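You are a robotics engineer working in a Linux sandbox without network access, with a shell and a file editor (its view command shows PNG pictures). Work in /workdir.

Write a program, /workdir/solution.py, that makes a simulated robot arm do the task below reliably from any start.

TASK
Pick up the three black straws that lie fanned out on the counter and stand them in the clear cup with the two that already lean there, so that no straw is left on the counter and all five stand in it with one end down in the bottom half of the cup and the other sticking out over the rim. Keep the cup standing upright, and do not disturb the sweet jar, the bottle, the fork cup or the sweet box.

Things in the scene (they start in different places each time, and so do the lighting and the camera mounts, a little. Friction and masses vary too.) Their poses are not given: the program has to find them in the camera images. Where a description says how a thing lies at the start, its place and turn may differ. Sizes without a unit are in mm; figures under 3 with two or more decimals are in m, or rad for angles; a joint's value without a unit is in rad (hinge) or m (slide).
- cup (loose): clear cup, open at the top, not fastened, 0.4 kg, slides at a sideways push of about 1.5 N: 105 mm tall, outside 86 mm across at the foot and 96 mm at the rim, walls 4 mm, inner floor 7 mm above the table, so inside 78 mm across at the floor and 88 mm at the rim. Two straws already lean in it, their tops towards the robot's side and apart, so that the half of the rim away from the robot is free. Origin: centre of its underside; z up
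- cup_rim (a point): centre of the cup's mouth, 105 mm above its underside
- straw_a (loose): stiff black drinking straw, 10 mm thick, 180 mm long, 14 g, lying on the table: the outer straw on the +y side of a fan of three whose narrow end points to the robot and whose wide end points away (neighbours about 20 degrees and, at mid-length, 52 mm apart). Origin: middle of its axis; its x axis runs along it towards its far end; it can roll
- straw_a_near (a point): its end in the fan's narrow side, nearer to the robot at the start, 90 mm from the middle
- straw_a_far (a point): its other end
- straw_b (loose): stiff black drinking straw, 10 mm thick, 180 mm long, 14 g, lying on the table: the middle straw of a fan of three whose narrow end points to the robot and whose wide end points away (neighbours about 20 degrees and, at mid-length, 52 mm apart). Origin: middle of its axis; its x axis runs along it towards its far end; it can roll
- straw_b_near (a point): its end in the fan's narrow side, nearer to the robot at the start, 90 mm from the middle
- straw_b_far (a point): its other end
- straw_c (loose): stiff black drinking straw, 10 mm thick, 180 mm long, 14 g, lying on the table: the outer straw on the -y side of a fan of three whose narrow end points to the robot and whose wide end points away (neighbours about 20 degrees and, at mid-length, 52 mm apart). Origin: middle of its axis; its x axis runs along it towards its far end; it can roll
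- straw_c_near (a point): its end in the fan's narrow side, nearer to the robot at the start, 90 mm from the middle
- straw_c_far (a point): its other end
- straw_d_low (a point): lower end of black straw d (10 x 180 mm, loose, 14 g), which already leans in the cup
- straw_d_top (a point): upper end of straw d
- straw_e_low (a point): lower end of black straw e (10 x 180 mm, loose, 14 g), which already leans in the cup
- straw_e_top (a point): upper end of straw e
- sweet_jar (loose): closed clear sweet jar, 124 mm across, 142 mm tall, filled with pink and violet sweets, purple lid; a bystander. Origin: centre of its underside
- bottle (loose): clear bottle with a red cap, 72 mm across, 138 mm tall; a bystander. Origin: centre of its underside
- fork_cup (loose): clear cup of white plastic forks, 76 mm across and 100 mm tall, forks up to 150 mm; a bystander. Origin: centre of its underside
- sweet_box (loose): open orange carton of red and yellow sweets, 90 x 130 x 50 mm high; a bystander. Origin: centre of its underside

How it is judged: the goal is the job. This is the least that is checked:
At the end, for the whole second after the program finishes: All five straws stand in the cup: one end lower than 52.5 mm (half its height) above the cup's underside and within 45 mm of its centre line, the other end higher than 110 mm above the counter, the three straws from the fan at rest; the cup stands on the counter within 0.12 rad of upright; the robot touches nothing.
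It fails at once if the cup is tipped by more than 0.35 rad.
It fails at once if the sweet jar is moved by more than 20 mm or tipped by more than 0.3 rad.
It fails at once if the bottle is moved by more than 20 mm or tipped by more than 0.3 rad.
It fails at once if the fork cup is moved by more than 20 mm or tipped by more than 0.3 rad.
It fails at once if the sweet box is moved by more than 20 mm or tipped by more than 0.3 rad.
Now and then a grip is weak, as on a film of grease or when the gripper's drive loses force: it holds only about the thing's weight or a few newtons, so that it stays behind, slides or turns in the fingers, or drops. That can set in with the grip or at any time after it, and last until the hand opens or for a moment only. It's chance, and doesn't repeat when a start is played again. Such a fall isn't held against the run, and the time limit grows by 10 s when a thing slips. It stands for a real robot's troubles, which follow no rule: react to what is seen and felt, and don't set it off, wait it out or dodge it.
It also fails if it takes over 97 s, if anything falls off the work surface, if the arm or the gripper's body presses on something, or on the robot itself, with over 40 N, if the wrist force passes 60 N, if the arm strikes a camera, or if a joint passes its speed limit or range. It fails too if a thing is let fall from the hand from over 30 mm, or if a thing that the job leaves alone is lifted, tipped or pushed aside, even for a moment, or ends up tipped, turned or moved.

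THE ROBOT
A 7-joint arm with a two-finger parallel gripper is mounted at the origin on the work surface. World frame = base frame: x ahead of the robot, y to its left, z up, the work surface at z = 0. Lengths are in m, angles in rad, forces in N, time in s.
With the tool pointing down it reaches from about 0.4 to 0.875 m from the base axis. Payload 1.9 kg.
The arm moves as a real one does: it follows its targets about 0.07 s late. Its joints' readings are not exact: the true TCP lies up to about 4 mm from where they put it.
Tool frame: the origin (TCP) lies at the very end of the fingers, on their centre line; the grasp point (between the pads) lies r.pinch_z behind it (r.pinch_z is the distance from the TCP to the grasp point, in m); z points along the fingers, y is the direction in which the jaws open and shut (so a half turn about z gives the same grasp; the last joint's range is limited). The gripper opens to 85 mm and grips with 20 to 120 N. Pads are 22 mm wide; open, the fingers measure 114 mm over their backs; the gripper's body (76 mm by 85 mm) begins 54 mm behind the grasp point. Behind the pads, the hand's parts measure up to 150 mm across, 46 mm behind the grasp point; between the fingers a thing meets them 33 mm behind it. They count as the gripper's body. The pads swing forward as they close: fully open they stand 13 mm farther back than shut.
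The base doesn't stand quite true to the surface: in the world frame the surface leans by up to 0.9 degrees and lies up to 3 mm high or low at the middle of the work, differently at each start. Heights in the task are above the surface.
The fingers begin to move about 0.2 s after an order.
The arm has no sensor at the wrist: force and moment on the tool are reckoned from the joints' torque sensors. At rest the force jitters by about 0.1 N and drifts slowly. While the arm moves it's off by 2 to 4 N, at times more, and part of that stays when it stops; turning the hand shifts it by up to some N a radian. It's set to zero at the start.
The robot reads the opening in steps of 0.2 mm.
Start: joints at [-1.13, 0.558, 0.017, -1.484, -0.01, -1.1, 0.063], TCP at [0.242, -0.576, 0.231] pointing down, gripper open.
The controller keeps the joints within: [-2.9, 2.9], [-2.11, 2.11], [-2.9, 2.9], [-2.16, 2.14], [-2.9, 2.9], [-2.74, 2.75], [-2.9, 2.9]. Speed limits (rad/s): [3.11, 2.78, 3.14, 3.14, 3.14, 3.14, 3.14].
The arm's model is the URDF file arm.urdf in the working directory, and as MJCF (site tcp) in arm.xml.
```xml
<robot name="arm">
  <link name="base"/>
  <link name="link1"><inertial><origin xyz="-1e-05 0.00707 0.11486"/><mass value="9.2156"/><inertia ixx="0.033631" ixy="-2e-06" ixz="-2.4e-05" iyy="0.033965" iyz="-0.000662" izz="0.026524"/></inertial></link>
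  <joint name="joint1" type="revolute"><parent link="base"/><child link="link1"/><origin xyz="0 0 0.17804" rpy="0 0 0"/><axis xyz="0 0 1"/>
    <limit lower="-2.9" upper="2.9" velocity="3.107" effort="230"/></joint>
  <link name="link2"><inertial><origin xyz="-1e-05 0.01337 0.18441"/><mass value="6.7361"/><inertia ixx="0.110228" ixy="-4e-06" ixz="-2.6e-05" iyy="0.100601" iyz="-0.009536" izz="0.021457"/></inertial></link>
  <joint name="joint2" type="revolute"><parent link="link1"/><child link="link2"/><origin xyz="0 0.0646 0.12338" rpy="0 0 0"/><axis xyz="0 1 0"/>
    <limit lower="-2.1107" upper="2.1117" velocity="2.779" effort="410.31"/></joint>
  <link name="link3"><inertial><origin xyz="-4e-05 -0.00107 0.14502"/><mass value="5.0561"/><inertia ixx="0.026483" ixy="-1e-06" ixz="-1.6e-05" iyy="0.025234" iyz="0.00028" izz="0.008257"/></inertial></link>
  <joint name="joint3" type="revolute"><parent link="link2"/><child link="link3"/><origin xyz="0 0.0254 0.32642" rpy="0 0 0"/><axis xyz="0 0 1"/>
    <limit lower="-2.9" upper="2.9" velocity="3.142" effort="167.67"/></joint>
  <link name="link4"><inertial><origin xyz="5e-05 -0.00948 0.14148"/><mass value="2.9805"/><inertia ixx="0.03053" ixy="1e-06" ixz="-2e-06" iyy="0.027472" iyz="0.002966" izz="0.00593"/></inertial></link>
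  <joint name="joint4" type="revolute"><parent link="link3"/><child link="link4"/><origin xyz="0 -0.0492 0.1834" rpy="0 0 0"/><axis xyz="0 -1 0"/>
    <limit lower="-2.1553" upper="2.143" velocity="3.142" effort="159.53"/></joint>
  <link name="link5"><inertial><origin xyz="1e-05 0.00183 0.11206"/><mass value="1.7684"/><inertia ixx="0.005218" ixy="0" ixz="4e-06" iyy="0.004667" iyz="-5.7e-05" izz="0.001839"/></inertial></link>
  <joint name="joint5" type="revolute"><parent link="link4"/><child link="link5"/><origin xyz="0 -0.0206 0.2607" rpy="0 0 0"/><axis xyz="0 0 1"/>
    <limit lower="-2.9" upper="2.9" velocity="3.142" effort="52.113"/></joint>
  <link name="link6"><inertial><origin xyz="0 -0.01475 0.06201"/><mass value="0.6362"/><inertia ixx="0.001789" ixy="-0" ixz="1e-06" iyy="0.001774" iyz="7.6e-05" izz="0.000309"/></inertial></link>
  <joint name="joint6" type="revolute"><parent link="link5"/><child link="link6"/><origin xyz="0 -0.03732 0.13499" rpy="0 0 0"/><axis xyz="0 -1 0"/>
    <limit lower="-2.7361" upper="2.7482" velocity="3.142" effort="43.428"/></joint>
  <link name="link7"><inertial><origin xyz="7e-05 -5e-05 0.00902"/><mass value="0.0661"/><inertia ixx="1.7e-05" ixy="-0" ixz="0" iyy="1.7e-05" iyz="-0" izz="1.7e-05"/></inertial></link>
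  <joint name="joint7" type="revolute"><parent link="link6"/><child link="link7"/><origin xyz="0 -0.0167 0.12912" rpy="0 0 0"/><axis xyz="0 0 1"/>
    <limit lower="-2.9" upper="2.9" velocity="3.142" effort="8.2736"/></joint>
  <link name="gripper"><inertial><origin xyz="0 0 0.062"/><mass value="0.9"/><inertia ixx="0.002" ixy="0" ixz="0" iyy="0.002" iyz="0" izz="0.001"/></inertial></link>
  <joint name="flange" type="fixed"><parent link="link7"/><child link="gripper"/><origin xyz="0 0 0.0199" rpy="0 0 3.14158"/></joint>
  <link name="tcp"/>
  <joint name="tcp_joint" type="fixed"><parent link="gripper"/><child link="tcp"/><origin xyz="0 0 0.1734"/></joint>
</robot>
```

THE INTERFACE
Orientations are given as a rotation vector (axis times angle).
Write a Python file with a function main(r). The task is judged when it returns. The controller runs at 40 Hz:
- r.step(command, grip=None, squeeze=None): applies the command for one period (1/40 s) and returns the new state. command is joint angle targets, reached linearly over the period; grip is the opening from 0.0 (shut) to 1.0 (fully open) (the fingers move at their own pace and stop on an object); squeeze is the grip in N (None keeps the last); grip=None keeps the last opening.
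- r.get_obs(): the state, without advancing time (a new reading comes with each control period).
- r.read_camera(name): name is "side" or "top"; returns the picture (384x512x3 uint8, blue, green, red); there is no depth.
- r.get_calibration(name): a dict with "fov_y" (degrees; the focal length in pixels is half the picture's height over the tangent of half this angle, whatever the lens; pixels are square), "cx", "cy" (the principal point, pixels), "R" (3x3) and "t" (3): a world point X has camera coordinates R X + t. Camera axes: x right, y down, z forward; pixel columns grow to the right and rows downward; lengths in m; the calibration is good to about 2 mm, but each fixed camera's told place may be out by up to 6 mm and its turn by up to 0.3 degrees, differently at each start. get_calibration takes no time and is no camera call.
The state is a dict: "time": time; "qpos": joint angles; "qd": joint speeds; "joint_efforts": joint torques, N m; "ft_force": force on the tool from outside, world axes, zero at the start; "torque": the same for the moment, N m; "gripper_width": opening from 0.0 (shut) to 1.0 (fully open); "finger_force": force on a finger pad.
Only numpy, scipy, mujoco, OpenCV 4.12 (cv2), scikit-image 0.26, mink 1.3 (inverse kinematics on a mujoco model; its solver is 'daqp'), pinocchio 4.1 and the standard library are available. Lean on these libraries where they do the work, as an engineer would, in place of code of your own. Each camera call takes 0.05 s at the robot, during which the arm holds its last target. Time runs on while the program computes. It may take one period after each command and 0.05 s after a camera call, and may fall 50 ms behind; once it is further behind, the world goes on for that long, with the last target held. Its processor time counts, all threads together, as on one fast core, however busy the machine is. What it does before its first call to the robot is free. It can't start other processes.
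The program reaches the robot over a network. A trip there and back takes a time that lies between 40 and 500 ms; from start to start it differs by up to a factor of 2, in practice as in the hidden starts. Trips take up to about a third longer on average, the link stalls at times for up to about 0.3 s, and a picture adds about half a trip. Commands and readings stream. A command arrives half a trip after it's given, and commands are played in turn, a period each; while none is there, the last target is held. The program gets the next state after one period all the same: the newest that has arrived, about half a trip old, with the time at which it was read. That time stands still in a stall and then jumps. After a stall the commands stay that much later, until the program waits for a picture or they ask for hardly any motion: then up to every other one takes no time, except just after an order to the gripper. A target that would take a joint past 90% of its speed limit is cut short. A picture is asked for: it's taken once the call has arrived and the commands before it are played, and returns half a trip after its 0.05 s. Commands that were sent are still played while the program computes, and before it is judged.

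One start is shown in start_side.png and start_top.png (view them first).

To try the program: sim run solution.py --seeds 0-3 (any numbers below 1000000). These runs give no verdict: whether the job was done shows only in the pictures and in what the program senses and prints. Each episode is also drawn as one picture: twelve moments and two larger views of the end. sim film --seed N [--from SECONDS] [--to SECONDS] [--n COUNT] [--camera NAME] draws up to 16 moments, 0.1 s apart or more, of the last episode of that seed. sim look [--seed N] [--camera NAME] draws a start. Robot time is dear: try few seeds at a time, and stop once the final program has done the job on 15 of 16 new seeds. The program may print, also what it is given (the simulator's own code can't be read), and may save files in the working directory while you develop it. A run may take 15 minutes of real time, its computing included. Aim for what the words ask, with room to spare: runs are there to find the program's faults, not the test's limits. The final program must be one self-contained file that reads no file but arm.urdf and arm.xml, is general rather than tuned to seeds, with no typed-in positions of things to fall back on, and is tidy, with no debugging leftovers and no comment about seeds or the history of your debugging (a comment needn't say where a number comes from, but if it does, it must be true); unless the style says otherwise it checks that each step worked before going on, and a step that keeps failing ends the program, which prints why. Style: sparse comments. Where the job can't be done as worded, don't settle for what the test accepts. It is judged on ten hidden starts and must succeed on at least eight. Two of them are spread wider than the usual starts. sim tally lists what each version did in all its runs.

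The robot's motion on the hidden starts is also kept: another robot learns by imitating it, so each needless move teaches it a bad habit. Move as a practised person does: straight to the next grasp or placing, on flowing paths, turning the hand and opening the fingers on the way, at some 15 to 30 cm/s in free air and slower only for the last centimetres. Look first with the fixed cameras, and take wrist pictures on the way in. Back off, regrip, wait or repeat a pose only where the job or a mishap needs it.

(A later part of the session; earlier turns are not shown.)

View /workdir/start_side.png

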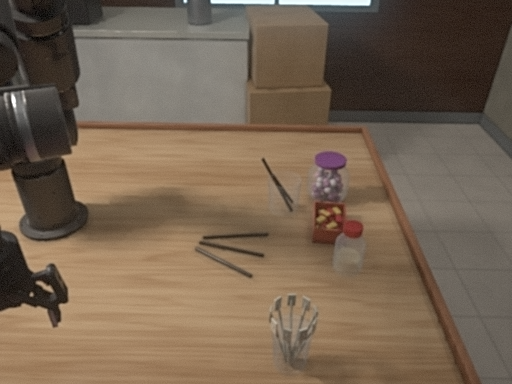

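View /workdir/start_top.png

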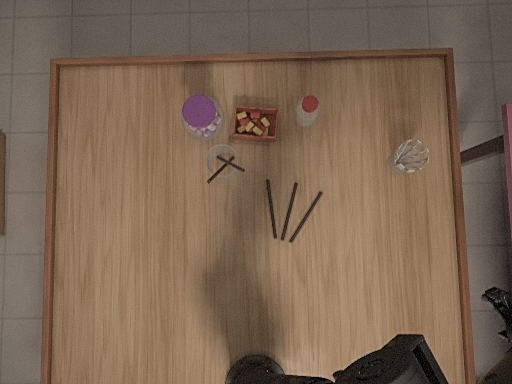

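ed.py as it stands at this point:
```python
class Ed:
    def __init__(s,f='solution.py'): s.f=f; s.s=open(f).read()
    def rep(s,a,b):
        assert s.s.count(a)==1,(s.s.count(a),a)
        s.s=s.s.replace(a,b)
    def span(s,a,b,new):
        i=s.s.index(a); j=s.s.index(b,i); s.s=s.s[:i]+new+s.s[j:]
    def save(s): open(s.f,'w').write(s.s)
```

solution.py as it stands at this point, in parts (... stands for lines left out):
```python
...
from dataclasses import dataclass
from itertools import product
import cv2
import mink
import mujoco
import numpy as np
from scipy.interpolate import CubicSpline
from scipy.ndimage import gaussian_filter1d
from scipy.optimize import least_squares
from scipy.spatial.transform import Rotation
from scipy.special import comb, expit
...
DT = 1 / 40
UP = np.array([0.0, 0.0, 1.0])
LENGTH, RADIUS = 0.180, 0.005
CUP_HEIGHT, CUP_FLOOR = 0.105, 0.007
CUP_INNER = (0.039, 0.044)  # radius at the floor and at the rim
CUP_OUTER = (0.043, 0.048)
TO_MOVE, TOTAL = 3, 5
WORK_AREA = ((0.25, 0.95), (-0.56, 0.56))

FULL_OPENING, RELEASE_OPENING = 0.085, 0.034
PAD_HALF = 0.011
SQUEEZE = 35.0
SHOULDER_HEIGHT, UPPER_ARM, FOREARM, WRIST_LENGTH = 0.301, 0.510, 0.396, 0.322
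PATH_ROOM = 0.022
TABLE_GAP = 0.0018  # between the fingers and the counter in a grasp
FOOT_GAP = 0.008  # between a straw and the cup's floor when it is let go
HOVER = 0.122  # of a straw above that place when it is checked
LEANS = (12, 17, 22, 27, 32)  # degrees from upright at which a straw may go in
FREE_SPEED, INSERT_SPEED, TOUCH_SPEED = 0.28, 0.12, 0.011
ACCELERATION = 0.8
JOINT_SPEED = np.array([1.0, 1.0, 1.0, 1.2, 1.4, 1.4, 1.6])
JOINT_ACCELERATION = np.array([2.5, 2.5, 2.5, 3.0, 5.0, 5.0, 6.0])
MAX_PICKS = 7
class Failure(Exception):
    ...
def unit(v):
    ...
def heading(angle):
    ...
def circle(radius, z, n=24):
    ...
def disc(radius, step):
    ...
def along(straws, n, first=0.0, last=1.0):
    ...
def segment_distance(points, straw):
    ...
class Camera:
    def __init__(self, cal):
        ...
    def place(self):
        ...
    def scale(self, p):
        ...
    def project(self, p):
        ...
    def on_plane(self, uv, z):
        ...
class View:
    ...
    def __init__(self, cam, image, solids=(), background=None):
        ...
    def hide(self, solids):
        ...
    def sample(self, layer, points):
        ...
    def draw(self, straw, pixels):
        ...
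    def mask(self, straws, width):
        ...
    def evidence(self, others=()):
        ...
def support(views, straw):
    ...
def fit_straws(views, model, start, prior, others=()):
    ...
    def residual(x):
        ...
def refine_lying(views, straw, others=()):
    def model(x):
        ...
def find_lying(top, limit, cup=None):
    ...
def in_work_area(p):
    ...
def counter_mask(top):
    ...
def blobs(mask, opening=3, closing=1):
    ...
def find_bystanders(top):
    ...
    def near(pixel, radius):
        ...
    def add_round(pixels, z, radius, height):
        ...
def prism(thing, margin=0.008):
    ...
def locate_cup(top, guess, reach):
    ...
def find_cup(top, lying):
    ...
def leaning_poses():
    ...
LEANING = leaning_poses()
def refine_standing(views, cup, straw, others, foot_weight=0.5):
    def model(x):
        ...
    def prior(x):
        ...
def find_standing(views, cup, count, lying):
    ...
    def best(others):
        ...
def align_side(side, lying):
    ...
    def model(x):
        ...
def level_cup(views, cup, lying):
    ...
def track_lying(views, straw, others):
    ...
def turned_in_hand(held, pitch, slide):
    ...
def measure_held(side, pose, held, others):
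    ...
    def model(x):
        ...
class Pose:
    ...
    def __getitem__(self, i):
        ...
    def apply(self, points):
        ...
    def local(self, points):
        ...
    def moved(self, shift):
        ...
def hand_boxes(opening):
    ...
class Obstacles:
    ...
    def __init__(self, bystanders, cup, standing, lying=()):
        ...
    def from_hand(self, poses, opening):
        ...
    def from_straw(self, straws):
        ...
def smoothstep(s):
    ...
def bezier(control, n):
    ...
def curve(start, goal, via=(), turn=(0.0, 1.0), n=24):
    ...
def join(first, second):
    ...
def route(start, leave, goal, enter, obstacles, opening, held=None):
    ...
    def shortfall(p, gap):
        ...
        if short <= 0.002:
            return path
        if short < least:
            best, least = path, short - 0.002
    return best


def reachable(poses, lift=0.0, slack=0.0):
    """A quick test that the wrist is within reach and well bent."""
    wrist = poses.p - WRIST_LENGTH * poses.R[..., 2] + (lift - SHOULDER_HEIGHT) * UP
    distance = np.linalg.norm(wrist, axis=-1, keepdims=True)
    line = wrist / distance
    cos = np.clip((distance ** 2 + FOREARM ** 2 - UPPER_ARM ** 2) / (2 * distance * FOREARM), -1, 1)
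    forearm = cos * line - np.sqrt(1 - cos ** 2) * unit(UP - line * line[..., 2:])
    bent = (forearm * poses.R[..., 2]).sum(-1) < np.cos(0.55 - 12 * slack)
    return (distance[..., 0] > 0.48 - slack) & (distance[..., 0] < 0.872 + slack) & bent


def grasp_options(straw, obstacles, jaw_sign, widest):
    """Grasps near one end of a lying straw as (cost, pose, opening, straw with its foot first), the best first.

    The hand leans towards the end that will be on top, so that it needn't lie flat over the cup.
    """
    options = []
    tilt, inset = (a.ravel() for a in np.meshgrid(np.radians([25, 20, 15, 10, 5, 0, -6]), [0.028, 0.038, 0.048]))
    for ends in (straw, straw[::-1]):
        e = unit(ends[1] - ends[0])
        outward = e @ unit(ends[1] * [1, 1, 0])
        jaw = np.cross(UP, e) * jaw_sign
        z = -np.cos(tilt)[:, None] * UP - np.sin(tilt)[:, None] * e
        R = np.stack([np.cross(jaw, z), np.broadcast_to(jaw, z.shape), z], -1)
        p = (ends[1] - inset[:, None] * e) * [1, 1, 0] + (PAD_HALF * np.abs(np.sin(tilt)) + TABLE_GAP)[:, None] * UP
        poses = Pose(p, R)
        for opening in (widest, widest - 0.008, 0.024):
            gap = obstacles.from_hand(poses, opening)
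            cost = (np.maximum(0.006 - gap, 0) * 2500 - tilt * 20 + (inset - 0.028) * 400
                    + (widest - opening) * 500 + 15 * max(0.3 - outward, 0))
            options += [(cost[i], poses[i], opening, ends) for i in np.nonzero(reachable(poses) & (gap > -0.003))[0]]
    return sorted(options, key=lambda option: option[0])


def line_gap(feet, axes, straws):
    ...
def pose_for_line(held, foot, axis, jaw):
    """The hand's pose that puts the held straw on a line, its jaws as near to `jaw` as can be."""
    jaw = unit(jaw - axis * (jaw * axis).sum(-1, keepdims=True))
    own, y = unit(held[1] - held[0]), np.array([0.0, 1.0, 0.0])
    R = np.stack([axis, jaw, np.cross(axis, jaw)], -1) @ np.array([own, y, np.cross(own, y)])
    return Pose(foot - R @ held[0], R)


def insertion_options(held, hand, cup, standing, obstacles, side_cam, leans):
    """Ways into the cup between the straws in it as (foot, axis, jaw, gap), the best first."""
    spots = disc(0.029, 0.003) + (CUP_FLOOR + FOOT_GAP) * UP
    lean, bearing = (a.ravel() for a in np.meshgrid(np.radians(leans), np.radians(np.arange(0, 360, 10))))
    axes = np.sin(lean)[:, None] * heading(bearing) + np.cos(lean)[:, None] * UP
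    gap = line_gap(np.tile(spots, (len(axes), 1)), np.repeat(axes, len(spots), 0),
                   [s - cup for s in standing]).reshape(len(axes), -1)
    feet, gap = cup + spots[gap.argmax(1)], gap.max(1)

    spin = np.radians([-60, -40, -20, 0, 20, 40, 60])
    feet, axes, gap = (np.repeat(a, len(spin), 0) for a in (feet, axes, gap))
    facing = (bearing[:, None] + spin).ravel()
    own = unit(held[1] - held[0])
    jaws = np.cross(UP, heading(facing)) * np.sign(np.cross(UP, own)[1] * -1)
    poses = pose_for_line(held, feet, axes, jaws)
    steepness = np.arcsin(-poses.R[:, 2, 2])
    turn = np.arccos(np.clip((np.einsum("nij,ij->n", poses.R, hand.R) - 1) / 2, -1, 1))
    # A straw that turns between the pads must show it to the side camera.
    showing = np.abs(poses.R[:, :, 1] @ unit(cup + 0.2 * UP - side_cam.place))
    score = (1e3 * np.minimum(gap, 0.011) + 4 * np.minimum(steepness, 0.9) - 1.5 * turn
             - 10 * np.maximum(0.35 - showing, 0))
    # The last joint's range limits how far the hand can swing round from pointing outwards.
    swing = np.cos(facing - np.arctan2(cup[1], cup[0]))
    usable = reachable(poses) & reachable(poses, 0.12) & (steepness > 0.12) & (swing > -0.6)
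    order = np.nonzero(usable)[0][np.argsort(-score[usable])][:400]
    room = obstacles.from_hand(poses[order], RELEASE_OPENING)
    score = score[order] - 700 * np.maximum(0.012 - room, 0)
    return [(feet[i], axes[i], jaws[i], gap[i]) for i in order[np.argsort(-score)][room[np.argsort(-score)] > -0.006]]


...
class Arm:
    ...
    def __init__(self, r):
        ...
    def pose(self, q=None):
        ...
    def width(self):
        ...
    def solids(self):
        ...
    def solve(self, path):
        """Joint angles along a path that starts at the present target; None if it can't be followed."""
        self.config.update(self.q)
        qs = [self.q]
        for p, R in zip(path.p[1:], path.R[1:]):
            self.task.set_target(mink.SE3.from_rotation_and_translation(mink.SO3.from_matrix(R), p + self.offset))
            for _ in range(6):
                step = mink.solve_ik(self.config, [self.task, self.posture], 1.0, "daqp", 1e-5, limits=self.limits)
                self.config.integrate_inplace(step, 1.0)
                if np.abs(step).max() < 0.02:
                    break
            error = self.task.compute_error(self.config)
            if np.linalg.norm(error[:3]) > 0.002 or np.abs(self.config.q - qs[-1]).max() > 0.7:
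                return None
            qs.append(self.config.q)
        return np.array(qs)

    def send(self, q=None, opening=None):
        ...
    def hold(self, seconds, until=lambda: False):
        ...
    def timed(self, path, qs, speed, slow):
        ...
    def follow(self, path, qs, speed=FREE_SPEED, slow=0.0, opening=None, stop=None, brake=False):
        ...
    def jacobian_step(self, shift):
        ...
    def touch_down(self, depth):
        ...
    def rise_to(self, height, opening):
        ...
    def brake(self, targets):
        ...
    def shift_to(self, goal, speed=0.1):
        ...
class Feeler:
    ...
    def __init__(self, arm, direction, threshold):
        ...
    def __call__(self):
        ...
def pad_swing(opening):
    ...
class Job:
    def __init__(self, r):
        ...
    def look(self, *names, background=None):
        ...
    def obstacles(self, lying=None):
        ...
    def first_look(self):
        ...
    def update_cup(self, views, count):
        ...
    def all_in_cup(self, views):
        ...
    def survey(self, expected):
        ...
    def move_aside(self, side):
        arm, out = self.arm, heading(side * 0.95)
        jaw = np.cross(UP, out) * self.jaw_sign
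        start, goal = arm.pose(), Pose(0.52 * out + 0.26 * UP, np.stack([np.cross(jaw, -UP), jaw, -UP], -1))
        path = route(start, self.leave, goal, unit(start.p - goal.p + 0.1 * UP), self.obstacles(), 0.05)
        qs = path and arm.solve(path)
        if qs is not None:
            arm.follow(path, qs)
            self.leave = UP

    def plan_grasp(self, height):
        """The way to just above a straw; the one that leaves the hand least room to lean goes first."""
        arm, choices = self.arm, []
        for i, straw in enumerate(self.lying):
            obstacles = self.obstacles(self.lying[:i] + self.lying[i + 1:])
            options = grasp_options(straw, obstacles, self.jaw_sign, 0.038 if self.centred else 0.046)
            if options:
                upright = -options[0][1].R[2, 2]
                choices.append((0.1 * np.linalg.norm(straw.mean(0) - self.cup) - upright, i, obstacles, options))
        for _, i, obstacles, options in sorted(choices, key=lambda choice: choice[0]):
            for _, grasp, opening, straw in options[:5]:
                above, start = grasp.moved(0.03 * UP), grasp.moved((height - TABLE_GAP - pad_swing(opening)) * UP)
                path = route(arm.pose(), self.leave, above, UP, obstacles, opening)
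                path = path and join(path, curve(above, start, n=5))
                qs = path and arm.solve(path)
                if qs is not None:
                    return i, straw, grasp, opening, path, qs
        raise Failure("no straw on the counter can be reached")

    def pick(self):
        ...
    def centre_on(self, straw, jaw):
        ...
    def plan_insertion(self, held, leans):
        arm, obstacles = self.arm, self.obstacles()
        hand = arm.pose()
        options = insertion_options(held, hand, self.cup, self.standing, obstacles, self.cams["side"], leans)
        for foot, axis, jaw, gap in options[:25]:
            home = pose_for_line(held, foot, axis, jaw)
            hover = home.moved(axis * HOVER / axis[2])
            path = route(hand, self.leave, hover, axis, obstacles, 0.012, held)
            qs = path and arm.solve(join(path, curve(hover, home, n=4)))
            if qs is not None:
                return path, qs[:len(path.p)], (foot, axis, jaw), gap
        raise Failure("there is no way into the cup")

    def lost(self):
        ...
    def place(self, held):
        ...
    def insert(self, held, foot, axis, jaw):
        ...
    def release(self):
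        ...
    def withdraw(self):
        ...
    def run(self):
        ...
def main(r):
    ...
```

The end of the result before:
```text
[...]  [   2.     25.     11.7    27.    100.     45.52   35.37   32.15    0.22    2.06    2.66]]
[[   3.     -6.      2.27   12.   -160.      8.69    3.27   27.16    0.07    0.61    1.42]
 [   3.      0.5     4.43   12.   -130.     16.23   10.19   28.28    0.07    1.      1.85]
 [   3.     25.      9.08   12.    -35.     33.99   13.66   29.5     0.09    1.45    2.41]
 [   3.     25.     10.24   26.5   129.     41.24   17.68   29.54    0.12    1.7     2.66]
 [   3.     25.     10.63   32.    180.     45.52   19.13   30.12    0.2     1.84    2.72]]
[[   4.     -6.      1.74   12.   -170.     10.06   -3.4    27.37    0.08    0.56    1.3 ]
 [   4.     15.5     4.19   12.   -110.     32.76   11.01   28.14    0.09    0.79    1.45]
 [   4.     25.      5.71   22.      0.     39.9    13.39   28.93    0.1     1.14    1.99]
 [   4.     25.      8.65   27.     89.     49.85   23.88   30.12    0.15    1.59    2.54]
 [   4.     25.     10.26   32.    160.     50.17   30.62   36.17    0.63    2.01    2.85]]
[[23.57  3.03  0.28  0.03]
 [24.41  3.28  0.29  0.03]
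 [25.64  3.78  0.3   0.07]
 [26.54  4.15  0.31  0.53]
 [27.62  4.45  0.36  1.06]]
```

```bash
cd /workdir; export OMP_NUM_THREADS=1 OPENBLAS_NUM_THREADS=1; python3 - <<'E'
from ed import Ed
e=Ed()
e.span("def reachable","def grasp_options",'''def reachable(poses, lift=0.0, slack=0.0):
    """A quick test that the wrist is within reach and well bent."""
    tool = poses.R[..., 2]
    wrist = end = poses.p - WRIST_LENGTH * tool + (lift - SHOULDER_HEIGHT) * UP
    for _ in range(2):
        distance = np.linalg.norm(end, axis=-1, keepdims=True)
        line = end / distance
        cos = np.clip((distance ** 2 + FOREARM ** 2 - UPPER_ARM ** 2) / (2 * distance * FOREARM), -1, 1)
        forearm = cos * line - np.sqrt(1 - cos ** 2) * unit(UP - line * line[..., 2:])
        end = wrist + WRIST_OFFSET * unit(np.cross(forearm, tool))
    bent = (forearm * tool).sum(-1) < np.cos(0.55 - 12 * slack)
    return (distance[..., 0] > 0.482 - slack) & (distance[..., 0] < 0.872 + slack) & bent


''')
e.rep("SHOULDER_HEIGHT, UPPER_ARM, FOREARM, WRIST_LENGTH = 0.301, 0.510, 0.396, 0.322","SHOULDER_HEIGHT, UPPER_ARM, FOREARM = 0.301, 0.510, 0.396\nWRIST_LENGTH, WRIST_OFFSET = 0.322, 0.054")
e.rep("        jaw = np.cross(UP, e) * jaw_sign\n","        jaw = np.cross(UP, e) * jaw_sign * (1 if outward > -0.2 else -1)\n")
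e.rep("    swing = np.cos(facing - np.arctan2(cup[1], cup[0]))\n","    swing = jaw_sign * jaws @ unit(np.cross(UP, cup))\n")
e.rep("obstacles, side_cam, leans):","obstacles, side_cam, jaw_sign, leans):")
e.rep('''obstacles, self.cams["side"], leans)''','''obstacles, self.cams["side"],\n                                    self.jaw_sign, leans)''')
e.rep("np.sign(np.cross(UP, own)[1] * -1)","-np.sign(own[0])")
e.rep('''            if np.linalg.norm(error[:3]) > 0.002 or np.abs(self.config.q - qs[-1]).max() > 0.7:
''','''            contorted = abs(self.config.q[2]) > 0.5 or np.abs(self.config.q - qs[-1]).max() > 0.7
            if contorted or np.linalg.norm(error[:3]) > 0.002:
''')
e.rep('''            if qs is not None:
                return path, qs[:len''','''            if qs is not None and np.abs(qs[-4:, 6]).max() < 2.7:
                return path, qs[:len''')
e.span("                upright = ","            for _, grasp","""                awkward, upright = options[0][0] > 11, -options[0][1].R[2, 2]
                rank = awkward + 0.1 * np.linalg.norm(straw.mean(0) - self.cup) - upright
                choices.append((rank, i, obstacles, options))
        for _, i, obstacles, options in sorted(choices, key=lambda choice: choice[0]):
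""")
e.rep('''"""The way to just above a straw; the one that leaves the hand least room to lean goes first."""''','''"""The way to just above a straw. Of those that are free, the one where the hand can lean least goes first."""''')
e.rep("for foot, axis, jaw, gap in options[:25]:","for foot, axis, jaw, gap in options[:12] + options[12::10]:")
e.save()
E
python3 fake.py
```

```text
looks/t117.png [ 0.58 -0.26  0.  ] [0.57 0.09 0.  ] [25.12  3.81  0.29  0.03] [-0.39  0.5   0.03 -1.56  0.46 -0.88 -0.69] 14.075000000000001
[[   2.      5.      9.81   22.     10.     22.05   15.26   28.82    0.07    1.47    1.86]
 [   3.     -0.      2.52   32.    -20.     17.35    9.59   27.86    0.09    1.38    1.66]
 [   4.     15.      7.6    17.   -140.     30.95   12.77   29.14    0.09    1.48    2.54]]
looks/t133.png [ 0.64 -0.11  0.  ] [0.53 0.11 0.  ] [24.82  3.35  0.3   0.04] [ 0.29  0.58 -0.04 -1.87 -0.43 -0.57  0.77] 5.65
[[   2.     -0.      6.94   22.      0.     11.42   17.83   28.61    0.08    1.24    2.3 ]
 [   3.     -0.      2.93   17.      0.      8.69   16.07   29.09    0.11    1.33    2.43]
 [   4.     25.      8.11   12.   -110.     37.     19.04   29.76    0.1     1.55    2.33]]
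looks/t136.png [ 0.53 -0.11  0.  ] [0.59 0.08 0.  ] [25.2   3.3   0.3   0.04] [ 0.23  0.77  0.04 -1.63 -0.17 -0.66  0.66] 18.45
[[   2.     25.     10.67   17.     30.     42.     27.92   29.19    0.17    0.76    1.84]
 [   3.     25.      8.21   17.   -120.     42.     16.3    30.27    0.18    1.47    2.48]
 [   4.     -6.      2.75   32.     10.     12.     -5.79   25.66    0.16    1.61    1.87]]
looks/t6.png [ 0.55 -0.13  0.  ] [0.54 0.19 0.  ] [25.57  3.88  0.3   0.03] [ 0.11  0.63  0.03 -1.8   0.3  -0.47 -0.14] 5.675000000000001
[[   2.     -0.      6.85   27.     20.     21.32   12.64   28.53    0.07    1.41    1.93]
 [   3.      5.      2.65   27.      0.     18.88   13.73   28.24    0.09    1.52    1.81]
 [   4.     25.      8.41   12.   -130.     37.     16.68   30.12    0.19    1.67    2.54]]
n tilt gap lean az elev room zmax cpu q6 q7
[[   2.     -6.      6.85   12.   -120.      8.69    8.     27.98    0.06    0.54    1.58]
 [   2.      0.      9.42   12.    -30.     11.48   12.6    28.61    0.06    0.76    1.84]
 [   2.     15.     10.77   17.      0.     30.7    17.63   29.19    0.07    1.16    2.12]
 [   2.     25.     11.48   22.     30.     40.87   26.74   29.75    0.08    1.56    2.33]
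 [   2.     25.     12.79   27.    100.     42.     30.04   32.15    0.17    2.06    2.47]]
[[   3.     -6.      2.52   12.   -160.      8.69    9.17   27.16    0.07    0.61    1.2 ]
 [   3.      0.5     3.67   12.   -119.     16.39   11.48   28.14    0.07    0.92    1.64]
 [   3.     25.      8.6    17.    -10.     36.22   14.78   29.48    0.08    1.45    2.35]
 [   3.     25.      9.98   27.    140.     41.93   18.78   29.54    0.14    1.69    2.5 ]
 [   3.     25.     10.63   32.    180.     45.52   23.07   30.27    0.19    1.86    2.57]]
[[   4.     -6.      2.75   12.   -150.      8.77   -5.79   25.66    0.08    0.55    0.33]
 [   4.     15.      4.13   12.   -130.     26.33   10.03   28.15    0.09    0.69    1.42]
 [   4.     25.      5.75   22.     10.     37.     13.44   29.16    0.1     1.23    1.98]
 [   4.     25.      8.19   27.     90.     50.17   19.94   30.12    0.22    1.67    2.51]
 [   4.     25.      9.47   32.    150.     50.17   33.78   31.79    0.91    2.      2.57]]
[[23.07  3.18  0.29  0.02]
 [24.4   3.3   0.29  0.03]
 [25.2   3.81  0.3   0.03]
 [26.78  4.18  0.3   0.04]
 [28.07  4.46  0.32  0.04]]
```

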